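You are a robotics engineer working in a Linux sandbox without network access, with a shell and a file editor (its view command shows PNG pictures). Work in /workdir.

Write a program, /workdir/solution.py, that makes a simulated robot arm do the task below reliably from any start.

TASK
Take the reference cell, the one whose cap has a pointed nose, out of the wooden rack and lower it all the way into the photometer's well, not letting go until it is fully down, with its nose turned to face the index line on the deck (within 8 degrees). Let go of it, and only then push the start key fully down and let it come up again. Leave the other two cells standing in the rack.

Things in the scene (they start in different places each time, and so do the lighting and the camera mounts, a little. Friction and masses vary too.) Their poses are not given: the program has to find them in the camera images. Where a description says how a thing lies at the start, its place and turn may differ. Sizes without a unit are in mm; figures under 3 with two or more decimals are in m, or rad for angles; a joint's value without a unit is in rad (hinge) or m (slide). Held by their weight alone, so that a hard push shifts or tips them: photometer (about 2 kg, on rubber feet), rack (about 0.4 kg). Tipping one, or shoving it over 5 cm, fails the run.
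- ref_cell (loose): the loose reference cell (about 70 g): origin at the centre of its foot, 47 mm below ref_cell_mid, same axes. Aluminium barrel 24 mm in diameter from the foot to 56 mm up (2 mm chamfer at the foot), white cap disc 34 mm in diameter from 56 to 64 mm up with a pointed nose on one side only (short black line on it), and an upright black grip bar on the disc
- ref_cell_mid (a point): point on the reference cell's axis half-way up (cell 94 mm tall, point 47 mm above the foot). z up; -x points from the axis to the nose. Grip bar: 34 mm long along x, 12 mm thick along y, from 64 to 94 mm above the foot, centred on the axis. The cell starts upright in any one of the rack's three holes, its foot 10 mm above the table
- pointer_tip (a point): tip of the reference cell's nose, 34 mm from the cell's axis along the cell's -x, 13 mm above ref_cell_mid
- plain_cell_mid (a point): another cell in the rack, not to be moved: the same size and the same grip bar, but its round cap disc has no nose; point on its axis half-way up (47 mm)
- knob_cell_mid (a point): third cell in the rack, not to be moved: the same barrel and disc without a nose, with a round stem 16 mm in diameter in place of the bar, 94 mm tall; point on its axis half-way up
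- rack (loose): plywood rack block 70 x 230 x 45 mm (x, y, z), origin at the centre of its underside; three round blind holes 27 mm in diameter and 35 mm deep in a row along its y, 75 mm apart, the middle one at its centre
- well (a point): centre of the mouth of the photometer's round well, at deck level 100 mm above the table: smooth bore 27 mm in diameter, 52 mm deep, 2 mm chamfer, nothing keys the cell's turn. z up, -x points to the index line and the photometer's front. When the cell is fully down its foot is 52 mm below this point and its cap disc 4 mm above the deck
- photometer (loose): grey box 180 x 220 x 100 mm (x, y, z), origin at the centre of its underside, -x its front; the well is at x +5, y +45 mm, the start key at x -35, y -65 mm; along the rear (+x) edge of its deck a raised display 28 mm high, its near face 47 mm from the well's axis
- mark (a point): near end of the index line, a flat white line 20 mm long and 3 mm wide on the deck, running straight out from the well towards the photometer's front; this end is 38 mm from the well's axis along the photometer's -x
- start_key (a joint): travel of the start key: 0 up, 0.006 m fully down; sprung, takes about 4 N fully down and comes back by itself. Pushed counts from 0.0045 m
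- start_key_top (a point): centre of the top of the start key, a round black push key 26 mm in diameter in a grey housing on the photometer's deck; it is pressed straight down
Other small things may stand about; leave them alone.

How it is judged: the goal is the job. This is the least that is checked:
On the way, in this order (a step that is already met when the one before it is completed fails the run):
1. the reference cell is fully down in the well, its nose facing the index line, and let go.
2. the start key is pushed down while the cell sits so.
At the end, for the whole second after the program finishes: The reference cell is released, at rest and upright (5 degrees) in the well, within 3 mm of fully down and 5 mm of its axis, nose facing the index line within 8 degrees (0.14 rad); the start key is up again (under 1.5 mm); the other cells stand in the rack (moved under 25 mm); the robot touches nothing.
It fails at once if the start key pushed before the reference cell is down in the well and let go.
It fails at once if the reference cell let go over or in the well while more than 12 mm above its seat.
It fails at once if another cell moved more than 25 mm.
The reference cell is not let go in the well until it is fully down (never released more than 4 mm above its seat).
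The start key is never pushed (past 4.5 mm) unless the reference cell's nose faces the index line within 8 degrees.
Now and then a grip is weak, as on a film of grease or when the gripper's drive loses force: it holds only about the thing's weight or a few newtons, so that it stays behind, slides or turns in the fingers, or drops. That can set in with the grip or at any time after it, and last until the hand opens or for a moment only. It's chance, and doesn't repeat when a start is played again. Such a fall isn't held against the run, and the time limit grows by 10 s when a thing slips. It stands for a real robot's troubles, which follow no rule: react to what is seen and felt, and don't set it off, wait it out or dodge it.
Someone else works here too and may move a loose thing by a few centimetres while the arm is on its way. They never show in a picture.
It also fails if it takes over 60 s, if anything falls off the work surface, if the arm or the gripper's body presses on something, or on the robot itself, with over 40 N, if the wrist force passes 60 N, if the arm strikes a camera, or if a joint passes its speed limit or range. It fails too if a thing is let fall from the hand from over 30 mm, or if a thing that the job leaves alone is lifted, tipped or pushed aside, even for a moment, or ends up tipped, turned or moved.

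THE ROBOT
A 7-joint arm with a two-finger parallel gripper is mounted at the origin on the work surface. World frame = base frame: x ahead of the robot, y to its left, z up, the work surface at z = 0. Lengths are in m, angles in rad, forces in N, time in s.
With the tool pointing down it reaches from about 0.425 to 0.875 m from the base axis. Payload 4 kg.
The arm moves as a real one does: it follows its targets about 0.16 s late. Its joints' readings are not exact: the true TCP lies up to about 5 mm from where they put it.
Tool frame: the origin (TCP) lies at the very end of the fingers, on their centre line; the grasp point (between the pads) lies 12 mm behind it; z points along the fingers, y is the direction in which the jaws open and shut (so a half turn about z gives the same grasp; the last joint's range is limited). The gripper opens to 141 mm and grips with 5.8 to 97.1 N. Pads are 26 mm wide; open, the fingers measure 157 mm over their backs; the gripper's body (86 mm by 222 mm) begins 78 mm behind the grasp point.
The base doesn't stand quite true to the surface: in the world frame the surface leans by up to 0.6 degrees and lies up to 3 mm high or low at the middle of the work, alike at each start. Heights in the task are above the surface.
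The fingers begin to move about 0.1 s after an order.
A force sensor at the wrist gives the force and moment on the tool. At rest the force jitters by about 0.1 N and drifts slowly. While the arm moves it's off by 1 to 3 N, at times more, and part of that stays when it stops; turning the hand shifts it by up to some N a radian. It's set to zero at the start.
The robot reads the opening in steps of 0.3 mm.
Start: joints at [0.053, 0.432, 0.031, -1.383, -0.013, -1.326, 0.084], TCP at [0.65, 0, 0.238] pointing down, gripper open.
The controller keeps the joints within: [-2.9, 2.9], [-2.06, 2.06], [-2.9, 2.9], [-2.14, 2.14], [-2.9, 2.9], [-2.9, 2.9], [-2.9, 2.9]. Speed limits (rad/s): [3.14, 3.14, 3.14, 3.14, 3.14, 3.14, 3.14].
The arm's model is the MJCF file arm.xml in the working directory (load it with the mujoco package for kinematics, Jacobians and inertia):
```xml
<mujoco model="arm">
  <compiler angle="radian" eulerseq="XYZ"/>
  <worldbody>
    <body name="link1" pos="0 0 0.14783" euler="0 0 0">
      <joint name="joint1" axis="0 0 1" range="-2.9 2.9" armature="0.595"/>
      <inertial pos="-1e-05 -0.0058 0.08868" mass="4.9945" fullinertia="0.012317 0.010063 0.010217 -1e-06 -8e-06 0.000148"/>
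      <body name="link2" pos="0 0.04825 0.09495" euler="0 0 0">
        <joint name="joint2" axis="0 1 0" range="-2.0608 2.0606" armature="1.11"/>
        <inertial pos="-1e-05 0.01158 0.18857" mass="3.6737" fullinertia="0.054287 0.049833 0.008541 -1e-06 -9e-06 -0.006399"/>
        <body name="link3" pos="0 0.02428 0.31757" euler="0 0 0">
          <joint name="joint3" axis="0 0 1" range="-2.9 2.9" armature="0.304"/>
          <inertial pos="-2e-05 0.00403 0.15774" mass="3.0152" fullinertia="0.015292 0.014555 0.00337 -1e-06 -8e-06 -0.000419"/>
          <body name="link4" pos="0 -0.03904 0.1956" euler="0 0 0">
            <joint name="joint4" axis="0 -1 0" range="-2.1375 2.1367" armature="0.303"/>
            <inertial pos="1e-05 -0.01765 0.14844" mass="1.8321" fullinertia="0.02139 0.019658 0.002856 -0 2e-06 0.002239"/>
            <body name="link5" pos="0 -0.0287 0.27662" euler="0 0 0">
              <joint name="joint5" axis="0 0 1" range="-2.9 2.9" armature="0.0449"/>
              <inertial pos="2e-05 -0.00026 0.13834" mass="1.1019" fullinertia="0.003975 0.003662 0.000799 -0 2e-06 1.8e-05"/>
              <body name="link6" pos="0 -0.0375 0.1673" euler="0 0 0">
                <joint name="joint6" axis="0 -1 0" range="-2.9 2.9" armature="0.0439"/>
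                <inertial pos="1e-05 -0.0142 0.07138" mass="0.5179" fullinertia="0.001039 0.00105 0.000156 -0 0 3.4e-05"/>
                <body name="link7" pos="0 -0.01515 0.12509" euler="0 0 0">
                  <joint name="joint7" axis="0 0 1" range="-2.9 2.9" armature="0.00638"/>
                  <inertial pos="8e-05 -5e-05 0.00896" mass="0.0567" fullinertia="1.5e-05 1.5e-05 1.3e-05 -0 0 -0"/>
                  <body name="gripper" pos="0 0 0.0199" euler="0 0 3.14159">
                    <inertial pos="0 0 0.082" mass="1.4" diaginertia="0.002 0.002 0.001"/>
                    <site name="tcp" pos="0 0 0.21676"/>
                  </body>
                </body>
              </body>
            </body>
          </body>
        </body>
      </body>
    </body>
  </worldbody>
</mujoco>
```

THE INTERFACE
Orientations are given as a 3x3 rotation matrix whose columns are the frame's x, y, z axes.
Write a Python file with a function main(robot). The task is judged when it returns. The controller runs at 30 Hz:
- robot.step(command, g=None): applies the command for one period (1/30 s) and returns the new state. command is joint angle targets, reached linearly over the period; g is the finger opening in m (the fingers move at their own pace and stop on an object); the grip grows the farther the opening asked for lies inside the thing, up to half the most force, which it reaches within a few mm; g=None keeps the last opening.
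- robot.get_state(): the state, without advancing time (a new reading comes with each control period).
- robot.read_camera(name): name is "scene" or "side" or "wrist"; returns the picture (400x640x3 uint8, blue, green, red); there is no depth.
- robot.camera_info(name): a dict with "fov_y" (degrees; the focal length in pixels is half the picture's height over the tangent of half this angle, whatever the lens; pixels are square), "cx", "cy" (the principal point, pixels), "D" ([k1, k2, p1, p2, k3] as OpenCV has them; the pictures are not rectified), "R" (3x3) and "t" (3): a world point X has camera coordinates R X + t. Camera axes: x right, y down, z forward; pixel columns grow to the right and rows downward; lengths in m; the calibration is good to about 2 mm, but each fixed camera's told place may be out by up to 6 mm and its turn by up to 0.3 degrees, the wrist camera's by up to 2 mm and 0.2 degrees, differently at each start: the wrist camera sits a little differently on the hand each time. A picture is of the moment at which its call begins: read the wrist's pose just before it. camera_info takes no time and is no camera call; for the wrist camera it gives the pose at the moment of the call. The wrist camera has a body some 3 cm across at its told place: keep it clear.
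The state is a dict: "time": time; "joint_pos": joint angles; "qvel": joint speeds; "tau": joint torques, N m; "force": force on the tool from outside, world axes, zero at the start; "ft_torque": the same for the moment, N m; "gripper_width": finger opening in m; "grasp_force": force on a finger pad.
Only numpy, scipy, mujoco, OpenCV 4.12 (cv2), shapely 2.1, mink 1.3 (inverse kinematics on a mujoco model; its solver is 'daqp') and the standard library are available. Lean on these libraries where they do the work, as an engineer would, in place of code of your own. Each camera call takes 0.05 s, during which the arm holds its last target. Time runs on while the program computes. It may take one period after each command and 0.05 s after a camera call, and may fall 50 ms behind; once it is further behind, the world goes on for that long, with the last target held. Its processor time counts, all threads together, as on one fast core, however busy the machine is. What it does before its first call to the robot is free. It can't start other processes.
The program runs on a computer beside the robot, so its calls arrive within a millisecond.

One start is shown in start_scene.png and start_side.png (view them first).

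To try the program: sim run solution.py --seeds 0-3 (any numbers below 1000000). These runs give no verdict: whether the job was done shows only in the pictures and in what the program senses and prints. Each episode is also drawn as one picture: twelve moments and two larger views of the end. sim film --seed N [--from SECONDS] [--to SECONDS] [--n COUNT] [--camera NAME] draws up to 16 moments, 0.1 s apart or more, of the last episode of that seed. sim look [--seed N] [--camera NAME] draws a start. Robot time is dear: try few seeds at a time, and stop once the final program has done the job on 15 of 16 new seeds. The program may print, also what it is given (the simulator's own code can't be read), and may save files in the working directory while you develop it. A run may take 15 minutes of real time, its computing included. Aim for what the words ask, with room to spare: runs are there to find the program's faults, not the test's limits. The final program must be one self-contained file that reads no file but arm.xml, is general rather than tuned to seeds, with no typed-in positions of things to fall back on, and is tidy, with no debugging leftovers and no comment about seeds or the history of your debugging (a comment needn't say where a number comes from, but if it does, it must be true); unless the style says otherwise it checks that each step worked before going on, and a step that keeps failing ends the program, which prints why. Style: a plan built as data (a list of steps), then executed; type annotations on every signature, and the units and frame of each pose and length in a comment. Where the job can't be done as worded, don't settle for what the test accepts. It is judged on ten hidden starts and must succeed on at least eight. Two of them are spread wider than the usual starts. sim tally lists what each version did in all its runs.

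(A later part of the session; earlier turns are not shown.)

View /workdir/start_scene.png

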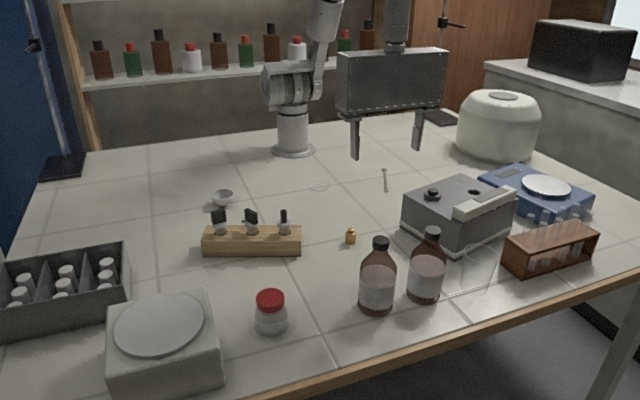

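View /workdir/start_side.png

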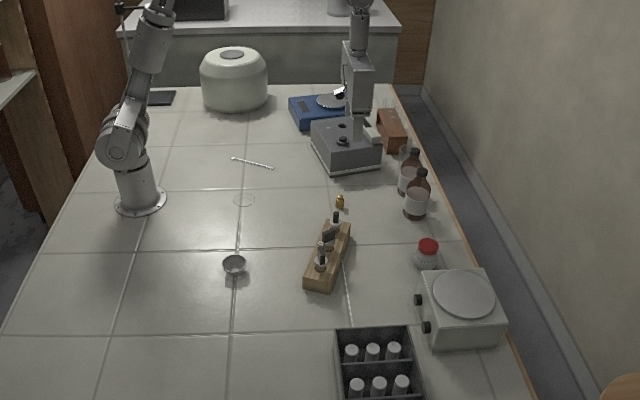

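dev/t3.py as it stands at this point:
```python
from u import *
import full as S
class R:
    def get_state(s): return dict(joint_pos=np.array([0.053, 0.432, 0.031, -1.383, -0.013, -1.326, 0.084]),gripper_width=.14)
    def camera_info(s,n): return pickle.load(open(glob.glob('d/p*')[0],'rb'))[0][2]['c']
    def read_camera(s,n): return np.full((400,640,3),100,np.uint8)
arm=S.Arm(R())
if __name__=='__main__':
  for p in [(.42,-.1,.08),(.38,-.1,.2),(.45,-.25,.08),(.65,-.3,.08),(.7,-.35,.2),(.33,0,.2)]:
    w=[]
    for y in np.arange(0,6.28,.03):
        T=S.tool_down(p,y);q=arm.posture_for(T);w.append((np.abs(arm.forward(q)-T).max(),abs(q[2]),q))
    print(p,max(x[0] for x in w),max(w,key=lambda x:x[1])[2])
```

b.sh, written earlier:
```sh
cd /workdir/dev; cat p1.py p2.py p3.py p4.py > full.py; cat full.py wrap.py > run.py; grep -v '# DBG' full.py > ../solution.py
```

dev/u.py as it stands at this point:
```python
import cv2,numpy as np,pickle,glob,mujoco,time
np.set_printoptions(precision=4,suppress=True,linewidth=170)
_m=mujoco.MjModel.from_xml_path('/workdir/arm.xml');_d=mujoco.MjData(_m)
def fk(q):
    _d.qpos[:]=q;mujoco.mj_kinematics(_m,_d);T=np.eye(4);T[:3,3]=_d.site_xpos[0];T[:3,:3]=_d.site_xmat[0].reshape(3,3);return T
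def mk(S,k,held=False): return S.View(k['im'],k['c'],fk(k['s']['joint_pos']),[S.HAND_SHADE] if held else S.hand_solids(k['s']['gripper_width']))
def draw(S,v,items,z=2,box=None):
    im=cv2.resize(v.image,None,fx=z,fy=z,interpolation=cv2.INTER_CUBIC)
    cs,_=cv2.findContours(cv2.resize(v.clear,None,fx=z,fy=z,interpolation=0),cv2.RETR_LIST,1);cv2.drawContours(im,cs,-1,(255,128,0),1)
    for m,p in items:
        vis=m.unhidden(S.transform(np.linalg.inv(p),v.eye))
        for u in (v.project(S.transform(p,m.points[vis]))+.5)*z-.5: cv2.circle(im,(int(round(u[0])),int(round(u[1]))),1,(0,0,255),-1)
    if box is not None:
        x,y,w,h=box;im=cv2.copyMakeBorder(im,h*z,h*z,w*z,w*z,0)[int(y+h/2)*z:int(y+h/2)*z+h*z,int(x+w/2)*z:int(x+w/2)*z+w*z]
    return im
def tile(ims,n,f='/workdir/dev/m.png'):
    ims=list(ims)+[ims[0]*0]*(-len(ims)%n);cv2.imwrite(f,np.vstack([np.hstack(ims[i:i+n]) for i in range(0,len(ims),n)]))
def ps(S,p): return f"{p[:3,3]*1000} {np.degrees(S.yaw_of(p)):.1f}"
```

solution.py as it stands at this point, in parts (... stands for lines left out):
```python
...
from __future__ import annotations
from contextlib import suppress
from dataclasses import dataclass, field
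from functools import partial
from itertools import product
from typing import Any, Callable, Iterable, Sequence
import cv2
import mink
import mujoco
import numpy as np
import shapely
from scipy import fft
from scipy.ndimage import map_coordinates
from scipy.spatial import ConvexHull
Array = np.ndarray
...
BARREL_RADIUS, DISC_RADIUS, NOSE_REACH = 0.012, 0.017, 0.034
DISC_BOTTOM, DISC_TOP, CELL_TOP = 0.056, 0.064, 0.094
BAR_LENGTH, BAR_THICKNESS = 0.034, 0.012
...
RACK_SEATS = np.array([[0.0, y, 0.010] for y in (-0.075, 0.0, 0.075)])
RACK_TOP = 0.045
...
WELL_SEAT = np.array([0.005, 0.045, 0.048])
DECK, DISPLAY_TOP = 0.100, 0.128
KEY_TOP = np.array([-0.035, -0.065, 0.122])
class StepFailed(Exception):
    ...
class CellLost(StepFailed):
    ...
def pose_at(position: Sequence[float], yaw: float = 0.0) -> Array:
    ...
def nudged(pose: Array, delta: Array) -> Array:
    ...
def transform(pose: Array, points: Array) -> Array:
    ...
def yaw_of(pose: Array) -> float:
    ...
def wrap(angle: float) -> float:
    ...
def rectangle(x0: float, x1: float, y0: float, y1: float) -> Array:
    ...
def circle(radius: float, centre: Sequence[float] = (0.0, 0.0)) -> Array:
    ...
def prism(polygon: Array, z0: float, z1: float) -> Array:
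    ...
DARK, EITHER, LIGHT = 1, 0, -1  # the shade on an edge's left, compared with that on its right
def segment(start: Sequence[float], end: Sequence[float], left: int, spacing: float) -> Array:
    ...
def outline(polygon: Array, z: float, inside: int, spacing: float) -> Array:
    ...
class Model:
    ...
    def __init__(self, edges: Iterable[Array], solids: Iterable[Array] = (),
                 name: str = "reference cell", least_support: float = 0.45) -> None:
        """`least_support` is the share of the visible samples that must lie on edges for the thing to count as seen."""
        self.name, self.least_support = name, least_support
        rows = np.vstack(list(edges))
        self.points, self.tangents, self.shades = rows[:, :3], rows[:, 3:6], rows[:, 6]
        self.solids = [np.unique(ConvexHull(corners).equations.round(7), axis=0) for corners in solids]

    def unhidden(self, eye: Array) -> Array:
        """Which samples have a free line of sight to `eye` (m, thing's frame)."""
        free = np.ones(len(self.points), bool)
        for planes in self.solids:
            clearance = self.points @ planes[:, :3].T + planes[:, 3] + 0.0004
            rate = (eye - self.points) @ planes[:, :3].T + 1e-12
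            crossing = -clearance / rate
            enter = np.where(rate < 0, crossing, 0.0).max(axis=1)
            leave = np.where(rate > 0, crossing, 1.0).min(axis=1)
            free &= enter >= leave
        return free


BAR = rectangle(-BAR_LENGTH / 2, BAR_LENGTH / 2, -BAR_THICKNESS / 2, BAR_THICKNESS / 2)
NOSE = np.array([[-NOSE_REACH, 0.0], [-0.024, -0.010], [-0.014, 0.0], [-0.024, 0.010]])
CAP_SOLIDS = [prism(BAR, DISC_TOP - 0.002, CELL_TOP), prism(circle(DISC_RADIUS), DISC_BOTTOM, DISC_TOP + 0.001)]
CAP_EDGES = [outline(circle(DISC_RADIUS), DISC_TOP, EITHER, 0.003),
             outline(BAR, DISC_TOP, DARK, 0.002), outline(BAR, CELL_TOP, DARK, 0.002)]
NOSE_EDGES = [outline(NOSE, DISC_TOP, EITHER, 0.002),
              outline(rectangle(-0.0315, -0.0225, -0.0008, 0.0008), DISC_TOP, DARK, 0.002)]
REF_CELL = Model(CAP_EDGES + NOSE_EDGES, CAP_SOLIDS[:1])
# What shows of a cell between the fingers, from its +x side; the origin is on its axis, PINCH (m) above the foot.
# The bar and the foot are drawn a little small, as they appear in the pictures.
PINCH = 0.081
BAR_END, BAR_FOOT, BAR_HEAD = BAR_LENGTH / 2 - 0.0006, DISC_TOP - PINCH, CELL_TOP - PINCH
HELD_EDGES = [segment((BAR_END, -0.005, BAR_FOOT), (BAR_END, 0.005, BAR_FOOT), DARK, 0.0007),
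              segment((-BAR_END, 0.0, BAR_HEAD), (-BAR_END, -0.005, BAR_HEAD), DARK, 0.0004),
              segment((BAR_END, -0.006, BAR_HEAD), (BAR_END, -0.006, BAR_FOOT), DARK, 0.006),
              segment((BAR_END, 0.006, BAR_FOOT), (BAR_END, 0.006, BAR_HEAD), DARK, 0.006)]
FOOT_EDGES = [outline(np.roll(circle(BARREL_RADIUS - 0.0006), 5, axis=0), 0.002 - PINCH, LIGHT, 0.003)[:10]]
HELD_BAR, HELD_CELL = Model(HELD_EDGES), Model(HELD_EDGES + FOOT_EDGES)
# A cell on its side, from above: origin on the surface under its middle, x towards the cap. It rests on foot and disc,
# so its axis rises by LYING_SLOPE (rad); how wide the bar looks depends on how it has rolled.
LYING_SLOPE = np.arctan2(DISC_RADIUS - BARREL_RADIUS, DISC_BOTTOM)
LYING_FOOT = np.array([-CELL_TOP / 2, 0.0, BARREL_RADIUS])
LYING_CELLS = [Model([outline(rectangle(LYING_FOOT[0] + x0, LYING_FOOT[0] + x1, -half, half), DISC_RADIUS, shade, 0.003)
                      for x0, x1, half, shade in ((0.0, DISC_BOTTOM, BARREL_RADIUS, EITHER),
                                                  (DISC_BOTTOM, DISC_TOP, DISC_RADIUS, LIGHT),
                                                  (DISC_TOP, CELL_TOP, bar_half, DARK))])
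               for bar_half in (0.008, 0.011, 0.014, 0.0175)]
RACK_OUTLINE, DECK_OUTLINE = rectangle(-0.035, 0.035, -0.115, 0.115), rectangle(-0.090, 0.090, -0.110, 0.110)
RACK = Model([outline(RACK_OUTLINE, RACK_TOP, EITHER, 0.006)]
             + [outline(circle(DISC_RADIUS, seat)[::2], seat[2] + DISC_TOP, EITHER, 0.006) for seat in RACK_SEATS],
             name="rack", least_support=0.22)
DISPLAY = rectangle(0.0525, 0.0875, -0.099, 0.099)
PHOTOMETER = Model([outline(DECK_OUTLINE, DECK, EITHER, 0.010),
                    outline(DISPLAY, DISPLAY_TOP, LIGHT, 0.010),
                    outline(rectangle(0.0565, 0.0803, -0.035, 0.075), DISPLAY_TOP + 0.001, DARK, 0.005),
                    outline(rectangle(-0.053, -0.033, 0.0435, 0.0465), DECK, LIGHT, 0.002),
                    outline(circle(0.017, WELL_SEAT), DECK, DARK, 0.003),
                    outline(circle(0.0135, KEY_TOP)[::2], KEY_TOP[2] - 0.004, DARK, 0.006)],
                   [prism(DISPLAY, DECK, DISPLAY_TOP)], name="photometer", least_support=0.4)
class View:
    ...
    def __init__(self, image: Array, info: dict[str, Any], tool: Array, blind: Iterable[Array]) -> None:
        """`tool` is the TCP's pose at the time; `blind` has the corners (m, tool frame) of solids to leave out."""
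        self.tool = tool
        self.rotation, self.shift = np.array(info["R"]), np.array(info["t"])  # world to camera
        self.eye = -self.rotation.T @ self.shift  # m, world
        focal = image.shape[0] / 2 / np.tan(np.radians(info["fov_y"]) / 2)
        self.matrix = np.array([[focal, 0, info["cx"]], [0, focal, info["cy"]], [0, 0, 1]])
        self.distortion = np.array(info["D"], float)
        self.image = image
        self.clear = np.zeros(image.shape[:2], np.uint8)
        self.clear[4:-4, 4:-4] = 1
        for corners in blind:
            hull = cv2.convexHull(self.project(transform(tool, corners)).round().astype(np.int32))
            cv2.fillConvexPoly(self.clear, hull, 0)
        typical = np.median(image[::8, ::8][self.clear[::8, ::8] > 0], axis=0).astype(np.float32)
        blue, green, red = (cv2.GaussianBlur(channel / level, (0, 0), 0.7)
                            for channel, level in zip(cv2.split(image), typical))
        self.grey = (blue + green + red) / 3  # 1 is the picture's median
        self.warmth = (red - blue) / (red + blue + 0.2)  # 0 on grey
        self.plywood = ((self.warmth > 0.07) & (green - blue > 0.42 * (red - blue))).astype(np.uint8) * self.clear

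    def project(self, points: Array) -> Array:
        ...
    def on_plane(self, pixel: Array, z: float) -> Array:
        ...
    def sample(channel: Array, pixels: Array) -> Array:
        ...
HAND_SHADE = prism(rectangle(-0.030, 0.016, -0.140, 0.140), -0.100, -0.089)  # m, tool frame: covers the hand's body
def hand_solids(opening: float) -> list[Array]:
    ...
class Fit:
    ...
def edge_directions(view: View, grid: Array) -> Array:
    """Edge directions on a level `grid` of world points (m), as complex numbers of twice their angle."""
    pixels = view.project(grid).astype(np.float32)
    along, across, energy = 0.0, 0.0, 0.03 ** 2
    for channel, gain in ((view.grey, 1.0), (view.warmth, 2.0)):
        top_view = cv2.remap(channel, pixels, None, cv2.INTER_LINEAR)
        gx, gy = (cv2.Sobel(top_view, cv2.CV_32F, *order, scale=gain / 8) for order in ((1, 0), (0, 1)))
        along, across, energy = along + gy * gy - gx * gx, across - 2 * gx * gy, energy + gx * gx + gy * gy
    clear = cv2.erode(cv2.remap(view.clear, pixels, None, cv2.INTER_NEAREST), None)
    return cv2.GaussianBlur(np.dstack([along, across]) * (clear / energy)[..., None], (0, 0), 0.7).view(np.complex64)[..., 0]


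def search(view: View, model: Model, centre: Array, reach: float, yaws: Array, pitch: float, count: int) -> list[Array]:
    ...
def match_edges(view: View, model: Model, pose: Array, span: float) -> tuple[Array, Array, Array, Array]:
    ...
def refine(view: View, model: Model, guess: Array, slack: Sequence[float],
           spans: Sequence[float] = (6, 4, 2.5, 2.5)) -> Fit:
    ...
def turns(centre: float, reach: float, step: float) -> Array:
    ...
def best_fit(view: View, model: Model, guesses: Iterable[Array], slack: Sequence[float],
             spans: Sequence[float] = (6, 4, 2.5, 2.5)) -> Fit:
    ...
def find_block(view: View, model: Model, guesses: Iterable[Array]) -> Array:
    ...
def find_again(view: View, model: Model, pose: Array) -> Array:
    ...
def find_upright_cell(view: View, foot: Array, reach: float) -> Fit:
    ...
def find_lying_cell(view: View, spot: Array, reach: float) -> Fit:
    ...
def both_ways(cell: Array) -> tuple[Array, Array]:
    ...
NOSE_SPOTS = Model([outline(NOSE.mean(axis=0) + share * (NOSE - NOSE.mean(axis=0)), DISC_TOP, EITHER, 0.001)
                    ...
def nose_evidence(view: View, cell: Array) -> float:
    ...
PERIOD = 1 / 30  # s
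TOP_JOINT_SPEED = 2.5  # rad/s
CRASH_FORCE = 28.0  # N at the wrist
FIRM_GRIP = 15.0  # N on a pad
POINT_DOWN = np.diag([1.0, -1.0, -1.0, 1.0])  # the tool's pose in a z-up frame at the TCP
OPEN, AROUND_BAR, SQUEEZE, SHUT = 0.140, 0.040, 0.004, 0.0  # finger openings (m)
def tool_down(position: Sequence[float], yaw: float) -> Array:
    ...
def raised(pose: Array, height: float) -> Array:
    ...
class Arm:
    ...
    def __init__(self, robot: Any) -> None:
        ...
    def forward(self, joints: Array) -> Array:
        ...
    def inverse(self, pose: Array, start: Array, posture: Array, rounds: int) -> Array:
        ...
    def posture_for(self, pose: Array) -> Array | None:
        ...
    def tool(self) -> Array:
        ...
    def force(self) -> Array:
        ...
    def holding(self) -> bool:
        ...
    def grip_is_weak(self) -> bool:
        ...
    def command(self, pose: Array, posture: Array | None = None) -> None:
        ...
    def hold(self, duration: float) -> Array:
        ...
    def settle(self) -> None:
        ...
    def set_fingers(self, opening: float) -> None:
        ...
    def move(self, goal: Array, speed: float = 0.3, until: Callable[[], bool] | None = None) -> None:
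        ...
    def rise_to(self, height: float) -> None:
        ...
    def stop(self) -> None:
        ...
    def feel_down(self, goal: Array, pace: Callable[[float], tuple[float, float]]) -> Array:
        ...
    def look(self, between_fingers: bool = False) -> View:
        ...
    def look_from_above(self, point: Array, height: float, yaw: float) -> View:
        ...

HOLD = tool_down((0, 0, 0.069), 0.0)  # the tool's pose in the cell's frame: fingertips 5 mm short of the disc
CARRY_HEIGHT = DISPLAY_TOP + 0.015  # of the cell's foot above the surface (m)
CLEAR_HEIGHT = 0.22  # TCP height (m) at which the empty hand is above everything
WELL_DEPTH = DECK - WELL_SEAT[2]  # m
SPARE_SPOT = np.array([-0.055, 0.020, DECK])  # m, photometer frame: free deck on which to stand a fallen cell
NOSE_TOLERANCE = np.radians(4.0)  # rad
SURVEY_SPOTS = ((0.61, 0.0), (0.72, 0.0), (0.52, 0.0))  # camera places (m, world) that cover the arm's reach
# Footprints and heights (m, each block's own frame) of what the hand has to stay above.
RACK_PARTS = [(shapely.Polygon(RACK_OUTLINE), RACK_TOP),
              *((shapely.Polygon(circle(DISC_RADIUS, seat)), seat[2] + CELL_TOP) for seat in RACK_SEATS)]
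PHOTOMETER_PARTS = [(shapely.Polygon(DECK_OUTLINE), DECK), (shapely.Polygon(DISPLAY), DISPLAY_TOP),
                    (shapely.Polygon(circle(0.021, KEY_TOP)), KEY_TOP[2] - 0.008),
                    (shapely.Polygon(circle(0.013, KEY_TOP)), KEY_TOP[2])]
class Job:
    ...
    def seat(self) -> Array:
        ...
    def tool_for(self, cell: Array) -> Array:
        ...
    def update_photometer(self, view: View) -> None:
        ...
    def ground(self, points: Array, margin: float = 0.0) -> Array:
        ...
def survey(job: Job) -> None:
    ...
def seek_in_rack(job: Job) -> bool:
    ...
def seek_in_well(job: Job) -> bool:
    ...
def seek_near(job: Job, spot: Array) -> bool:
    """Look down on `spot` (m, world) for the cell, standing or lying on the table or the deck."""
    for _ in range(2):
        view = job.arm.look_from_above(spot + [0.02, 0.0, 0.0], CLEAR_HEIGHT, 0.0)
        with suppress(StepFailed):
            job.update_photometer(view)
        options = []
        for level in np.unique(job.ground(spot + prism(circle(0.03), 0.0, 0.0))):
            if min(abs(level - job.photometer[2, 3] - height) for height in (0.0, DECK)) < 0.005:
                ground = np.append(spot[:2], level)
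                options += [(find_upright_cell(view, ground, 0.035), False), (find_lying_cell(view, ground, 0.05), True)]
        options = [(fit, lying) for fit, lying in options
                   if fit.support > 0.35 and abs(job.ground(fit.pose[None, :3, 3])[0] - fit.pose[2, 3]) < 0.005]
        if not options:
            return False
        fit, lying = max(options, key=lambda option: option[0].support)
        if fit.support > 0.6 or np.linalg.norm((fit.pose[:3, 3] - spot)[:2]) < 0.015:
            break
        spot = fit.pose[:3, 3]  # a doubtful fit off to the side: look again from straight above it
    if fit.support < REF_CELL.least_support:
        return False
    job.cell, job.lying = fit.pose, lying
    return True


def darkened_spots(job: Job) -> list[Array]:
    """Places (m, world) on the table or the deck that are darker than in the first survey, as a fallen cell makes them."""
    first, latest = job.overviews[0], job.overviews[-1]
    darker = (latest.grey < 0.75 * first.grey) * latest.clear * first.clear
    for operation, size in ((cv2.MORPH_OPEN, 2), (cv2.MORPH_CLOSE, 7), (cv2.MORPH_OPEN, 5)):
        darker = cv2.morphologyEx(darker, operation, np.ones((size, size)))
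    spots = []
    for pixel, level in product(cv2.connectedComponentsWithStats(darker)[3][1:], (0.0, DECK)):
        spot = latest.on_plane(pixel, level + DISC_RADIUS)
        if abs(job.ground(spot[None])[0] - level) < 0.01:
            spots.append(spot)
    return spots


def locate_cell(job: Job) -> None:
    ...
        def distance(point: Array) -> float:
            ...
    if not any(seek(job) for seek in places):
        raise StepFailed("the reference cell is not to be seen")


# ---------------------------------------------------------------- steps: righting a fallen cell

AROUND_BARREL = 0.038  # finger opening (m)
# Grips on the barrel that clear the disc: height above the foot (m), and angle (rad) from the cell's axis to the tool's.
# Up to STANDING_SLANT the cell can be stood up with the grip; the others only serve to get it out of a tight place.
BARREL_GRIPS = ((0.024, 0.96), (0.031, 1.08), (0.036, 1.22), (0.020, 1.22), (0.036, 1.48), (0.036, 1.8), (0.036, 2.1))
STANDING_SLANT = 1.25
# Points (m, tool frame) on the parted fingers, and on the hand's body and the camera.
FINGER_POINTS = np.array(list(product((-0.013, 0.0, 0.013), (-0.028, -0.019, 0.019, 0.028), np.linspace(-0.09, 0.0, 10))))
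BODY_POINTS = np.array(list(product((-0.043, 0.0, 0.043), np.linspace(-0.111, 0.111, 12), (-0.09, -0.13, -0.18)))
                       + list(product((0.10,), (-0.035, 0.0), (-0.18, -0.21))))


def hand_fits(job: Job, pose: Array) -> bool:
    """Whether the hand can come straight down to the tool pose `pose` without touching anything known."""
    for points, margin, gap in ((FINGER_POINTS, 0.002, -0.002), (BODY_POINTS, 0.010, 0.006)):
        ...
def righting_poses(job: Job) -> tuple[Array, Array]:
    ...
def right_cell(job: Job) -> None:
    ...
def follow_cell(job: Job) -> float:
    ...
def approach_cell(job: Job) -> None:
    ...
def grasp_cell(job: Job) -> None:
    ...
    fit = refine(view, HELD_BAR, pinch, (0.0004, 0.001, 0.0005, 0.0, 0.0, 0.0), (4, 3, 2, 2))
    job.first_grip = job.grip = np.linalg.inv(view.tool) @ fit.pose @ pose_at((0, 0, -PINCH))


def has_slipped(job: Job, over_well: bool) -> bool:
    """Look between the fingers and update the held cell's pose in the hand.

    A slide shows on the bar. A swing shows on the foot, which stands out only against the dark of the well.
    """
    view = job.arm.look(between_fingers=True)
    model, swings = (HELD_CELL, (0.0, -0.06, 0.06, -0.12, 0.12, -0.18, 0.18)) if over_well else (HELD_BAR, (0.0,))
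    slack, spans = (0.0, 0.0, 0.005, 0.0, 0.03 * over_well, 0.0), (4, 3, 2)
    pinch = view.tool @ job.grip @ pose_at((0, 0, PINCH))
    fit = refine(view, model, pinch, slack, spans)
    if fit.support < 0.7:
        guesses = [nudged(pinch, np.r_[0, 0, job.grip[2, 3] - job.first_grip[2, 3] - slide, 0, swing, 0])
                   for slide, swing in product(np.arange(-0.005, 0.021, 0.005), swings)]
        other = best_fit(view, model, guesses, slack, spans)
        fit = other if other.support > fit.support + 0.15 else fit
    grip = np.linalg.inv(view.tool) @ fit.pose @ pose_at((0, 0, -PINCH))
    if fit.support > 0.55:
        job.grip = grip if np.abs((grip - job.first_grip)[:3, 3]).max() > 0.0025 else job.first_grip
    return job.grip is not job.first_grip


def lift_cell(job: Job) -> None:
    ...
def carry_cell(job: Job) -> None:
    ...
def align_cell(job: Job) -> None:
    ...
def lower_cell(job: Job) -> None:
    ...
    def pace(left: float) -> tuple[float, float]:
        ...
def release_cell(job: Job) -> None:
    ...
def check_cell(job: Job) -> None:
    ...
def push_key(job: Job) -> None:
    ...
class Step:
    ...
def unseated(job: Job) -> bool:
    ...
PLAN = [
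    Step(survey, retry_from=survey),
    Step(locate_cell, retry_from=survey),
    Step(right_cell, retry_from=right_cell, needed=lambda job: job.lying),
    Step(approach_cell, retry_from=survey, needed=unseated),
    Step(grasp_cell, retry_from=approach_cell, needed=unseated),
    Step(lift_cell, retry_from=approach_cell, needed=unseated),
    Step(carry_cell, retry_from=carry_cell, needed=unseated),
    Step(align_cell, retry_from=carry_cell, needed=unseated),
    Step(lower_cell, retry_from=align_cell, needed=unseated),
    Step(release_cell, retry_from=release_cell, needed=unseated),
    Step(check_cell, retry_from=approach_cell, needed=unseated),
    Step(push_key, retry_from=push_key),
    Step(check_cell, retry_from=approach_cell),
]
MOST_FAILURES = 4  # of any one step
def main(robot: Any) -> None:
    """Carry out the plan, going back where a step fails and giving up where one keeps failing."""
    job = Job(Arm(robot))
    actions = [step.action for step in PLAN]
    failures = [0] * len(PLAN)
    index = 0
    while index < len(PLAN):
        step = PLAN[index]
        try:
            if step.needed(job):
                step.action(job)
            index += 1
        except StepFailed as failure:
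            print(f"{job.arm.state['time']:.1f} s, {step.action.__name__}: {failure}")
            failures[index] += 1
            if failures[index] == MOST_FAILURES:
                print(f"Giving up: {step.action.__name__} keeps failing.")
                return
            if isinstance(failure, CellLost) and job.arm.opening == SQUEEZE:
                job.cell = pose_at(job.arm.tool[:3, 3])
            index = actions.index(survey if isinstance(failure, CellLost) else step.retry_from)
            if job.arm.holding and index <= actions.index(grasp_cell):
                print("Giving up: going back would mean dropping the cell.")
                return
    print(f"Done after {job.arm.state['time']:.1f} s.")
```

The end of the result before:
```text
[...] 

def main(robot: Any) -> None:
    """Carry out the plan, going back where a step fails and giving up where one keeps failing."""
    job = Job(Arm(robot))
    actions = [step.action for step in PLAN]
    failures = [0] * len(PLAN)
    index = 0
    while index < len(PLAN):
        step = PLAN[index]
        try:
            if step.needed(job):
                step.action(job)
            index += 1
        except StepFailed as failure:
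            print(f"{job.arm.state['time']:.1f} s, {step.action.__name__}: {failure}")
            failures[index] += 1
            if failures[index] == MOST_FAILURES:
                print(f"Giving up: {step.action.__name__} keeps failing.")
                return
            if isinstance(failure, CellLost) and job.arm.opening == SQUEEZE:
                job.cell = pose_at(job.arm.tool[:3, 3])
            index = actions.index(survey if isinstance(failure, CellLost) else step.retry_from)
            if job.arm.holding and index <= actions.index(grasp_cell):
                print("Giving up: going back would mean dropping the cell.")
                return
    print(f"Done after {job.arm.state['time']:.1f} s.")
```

```bash
cd /workdir/dev; python - <<'E'
def rep(s,a,b):
    assert a in s,a
    return s.replace(a,b)
s=open('p1.py').read()
s=rep(s,"        self.image = image\n","")
s=rep(s,"least_support: float = 0.45","least_support: float = 0.5")
s=rep(s,"    return cv2.GaussianBlur(np.dstack([along, across]) * (clear / energy)[..., None], (0, 0), 0.7).view(np.complex64)[..., 0]",
"    directions = cv2.GaussianBlur(np.dstack([along, across]) * (clear / energy)[..., None], (0, 0), 0.7)\n    return directions[..., 0] + 1j * directions[..., 1]")
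s=rep(s,"BAR = rectangle(","# Each model is in its thing's own frame (m). A cell's origin is the centre of its foot, and its nose points along -x.\nBAR = rectangle(")
s=rep(s,"RACK_OUTLINE, DECK_OUTLINE = rectangle(-0.035, 0.035, -0.115, 0.115), rectangle(-0.090, 0.090, -0.110, 0.110)\n","# The rack: its top face and the three cap discs. The origin is the centre of its underside.\nRACK_OUTLINE = rectangle(-0.035, 0.035, -0.115, 0.115)\n")
s=rep(s,"DISPLAY = rect","# The photometer: deck, display, screen, index line, well rim and key. The origin is the centre of its underside.\nDECK_OUTLINE = rectangle(-0.090, 0.090, -0.110, 0.110)\nDISPLAY = rect")
open('p1.py','w').write(s)
s=open('p4.py').read()
s=rep(s,"options += [(find_upright_cell(view, ground, 0.035), False), (find_lying_cell(view, ground, 0.05), True)]","options.append((find_upright_cell(view, ground, 0.035), False))\n                options.append((find_lying_cell(view, ground, 0.05), True))")
s=rep(s,"that are darker than in the first survey, as a fallen cell makes them.","that have grown darker since the first survey.")
s=rep(s,"and angle (rad) from the cell's axis to the tool's.","and slant (rad) of the tool to the cell's axis.")
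s=rep(s,"(-0.028, -0.019, 0.019, 0.028), np.linspace(-0.09, 0.0, 10))))","(-0.028, -0.019, 0.019, 0.028),\n                                      np.linspace(-0.09, 0.0, 10))))")
s=rep(s,"that cover the arm's reach","over the work area")
s=s.replace("over_well","with_foot")
s=rep(s,"A swing shows on the foot, which stands out only against the dark of the well.","A swing shows on the foot, which stands out only against the dark of the well's mouth,\n    so it is looked for only `with_foot`.")
s=rep(s,'''    print(f"Done after {job.arm.state['time']:.1f} s.")''','''    off_line = np.degrees(abs(yaw_of(np.linalg.inv(job.seat) @ job.cell)))
    print(f"Done after {job.arm.state['time']:.1f} s; the nose is {off_line:.1f} degrees off the index line.")''')
open('p4.py','w').write(s)
u=open('u.py').read().replace("def mk(S,k,held=False): return S.View(","def mk(S,k,held=False): v=S.View(").replace("S.hand_solids(k['s']['gripper_width']))","S.hand_solids(k['s']['gripper_width']));v.image=k['im'];return v");open('u.py','w').write(u)
E
sh b.sh; awk 'length>120{print FNR}' ../solution.py; cat > t6.py <<'E'
from t3 import *
for z in (.072,.105,.12,.17):
    print(z,[(r,sum(arm.posture_for(S.tool_down((r*np.cos(-.3),r*np.sin(-.3),z),y)) is not None for y in np.arange(0,6.28,.1))) for r in (.37,.39,.40,.41,.42,.43,.44,.45,.8,.85)])
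for r in (.41,.42,.43,.44): print(arm.posture_for(S.tool_down((r,0,.072),0)))
E
python t6.py
```

```text
0.072 [(0.37, 60), (0.39, 63), (0.4, 63), (0.41, 63), (0.42, 63), (0.43, 63), (0.44, 63), (0.45, 63), (0.8, 63), (0.85, 63)]
0.105 [(0.37, 62), (0.39, 63), (0.4, 63), (0.41, 63), (0.42, 63), (0.43, 63), (0.44, 63), (0.45, 63), (0.8, 63), (0.85, 63)]
0.12 [(0.37, 62), (0.39, 63), (0.4, 63), (0.41, 63), (0.42, 63), (0.43, 63), (0.44, 63), (0.45, 63), (0.8, 63), (0.85, 63)]
0.17 [(0.37, 61), (0.39, 61), (0.4, 62), (0.41, 62), (0.42, 63), (0.43, 63), (0.44, 63), (0.45, 63), (0.8, 63), (0.85, 63)]
[ 0.4494  0.2621 -0.3771 -2.1075  0.1342 -0.7942 -0.0103]
[ 0.335   0.2481 -0.2509 -2.107   0.0855 -0.7958  0.0316]
[ 0.314   0.2611 -0.2324 -2.0875  0.0828 -0.8014  0.0316]
[ 0.2865  0.272  -0.2056 -2.0695  0.076  -0.807   0.0357]
```

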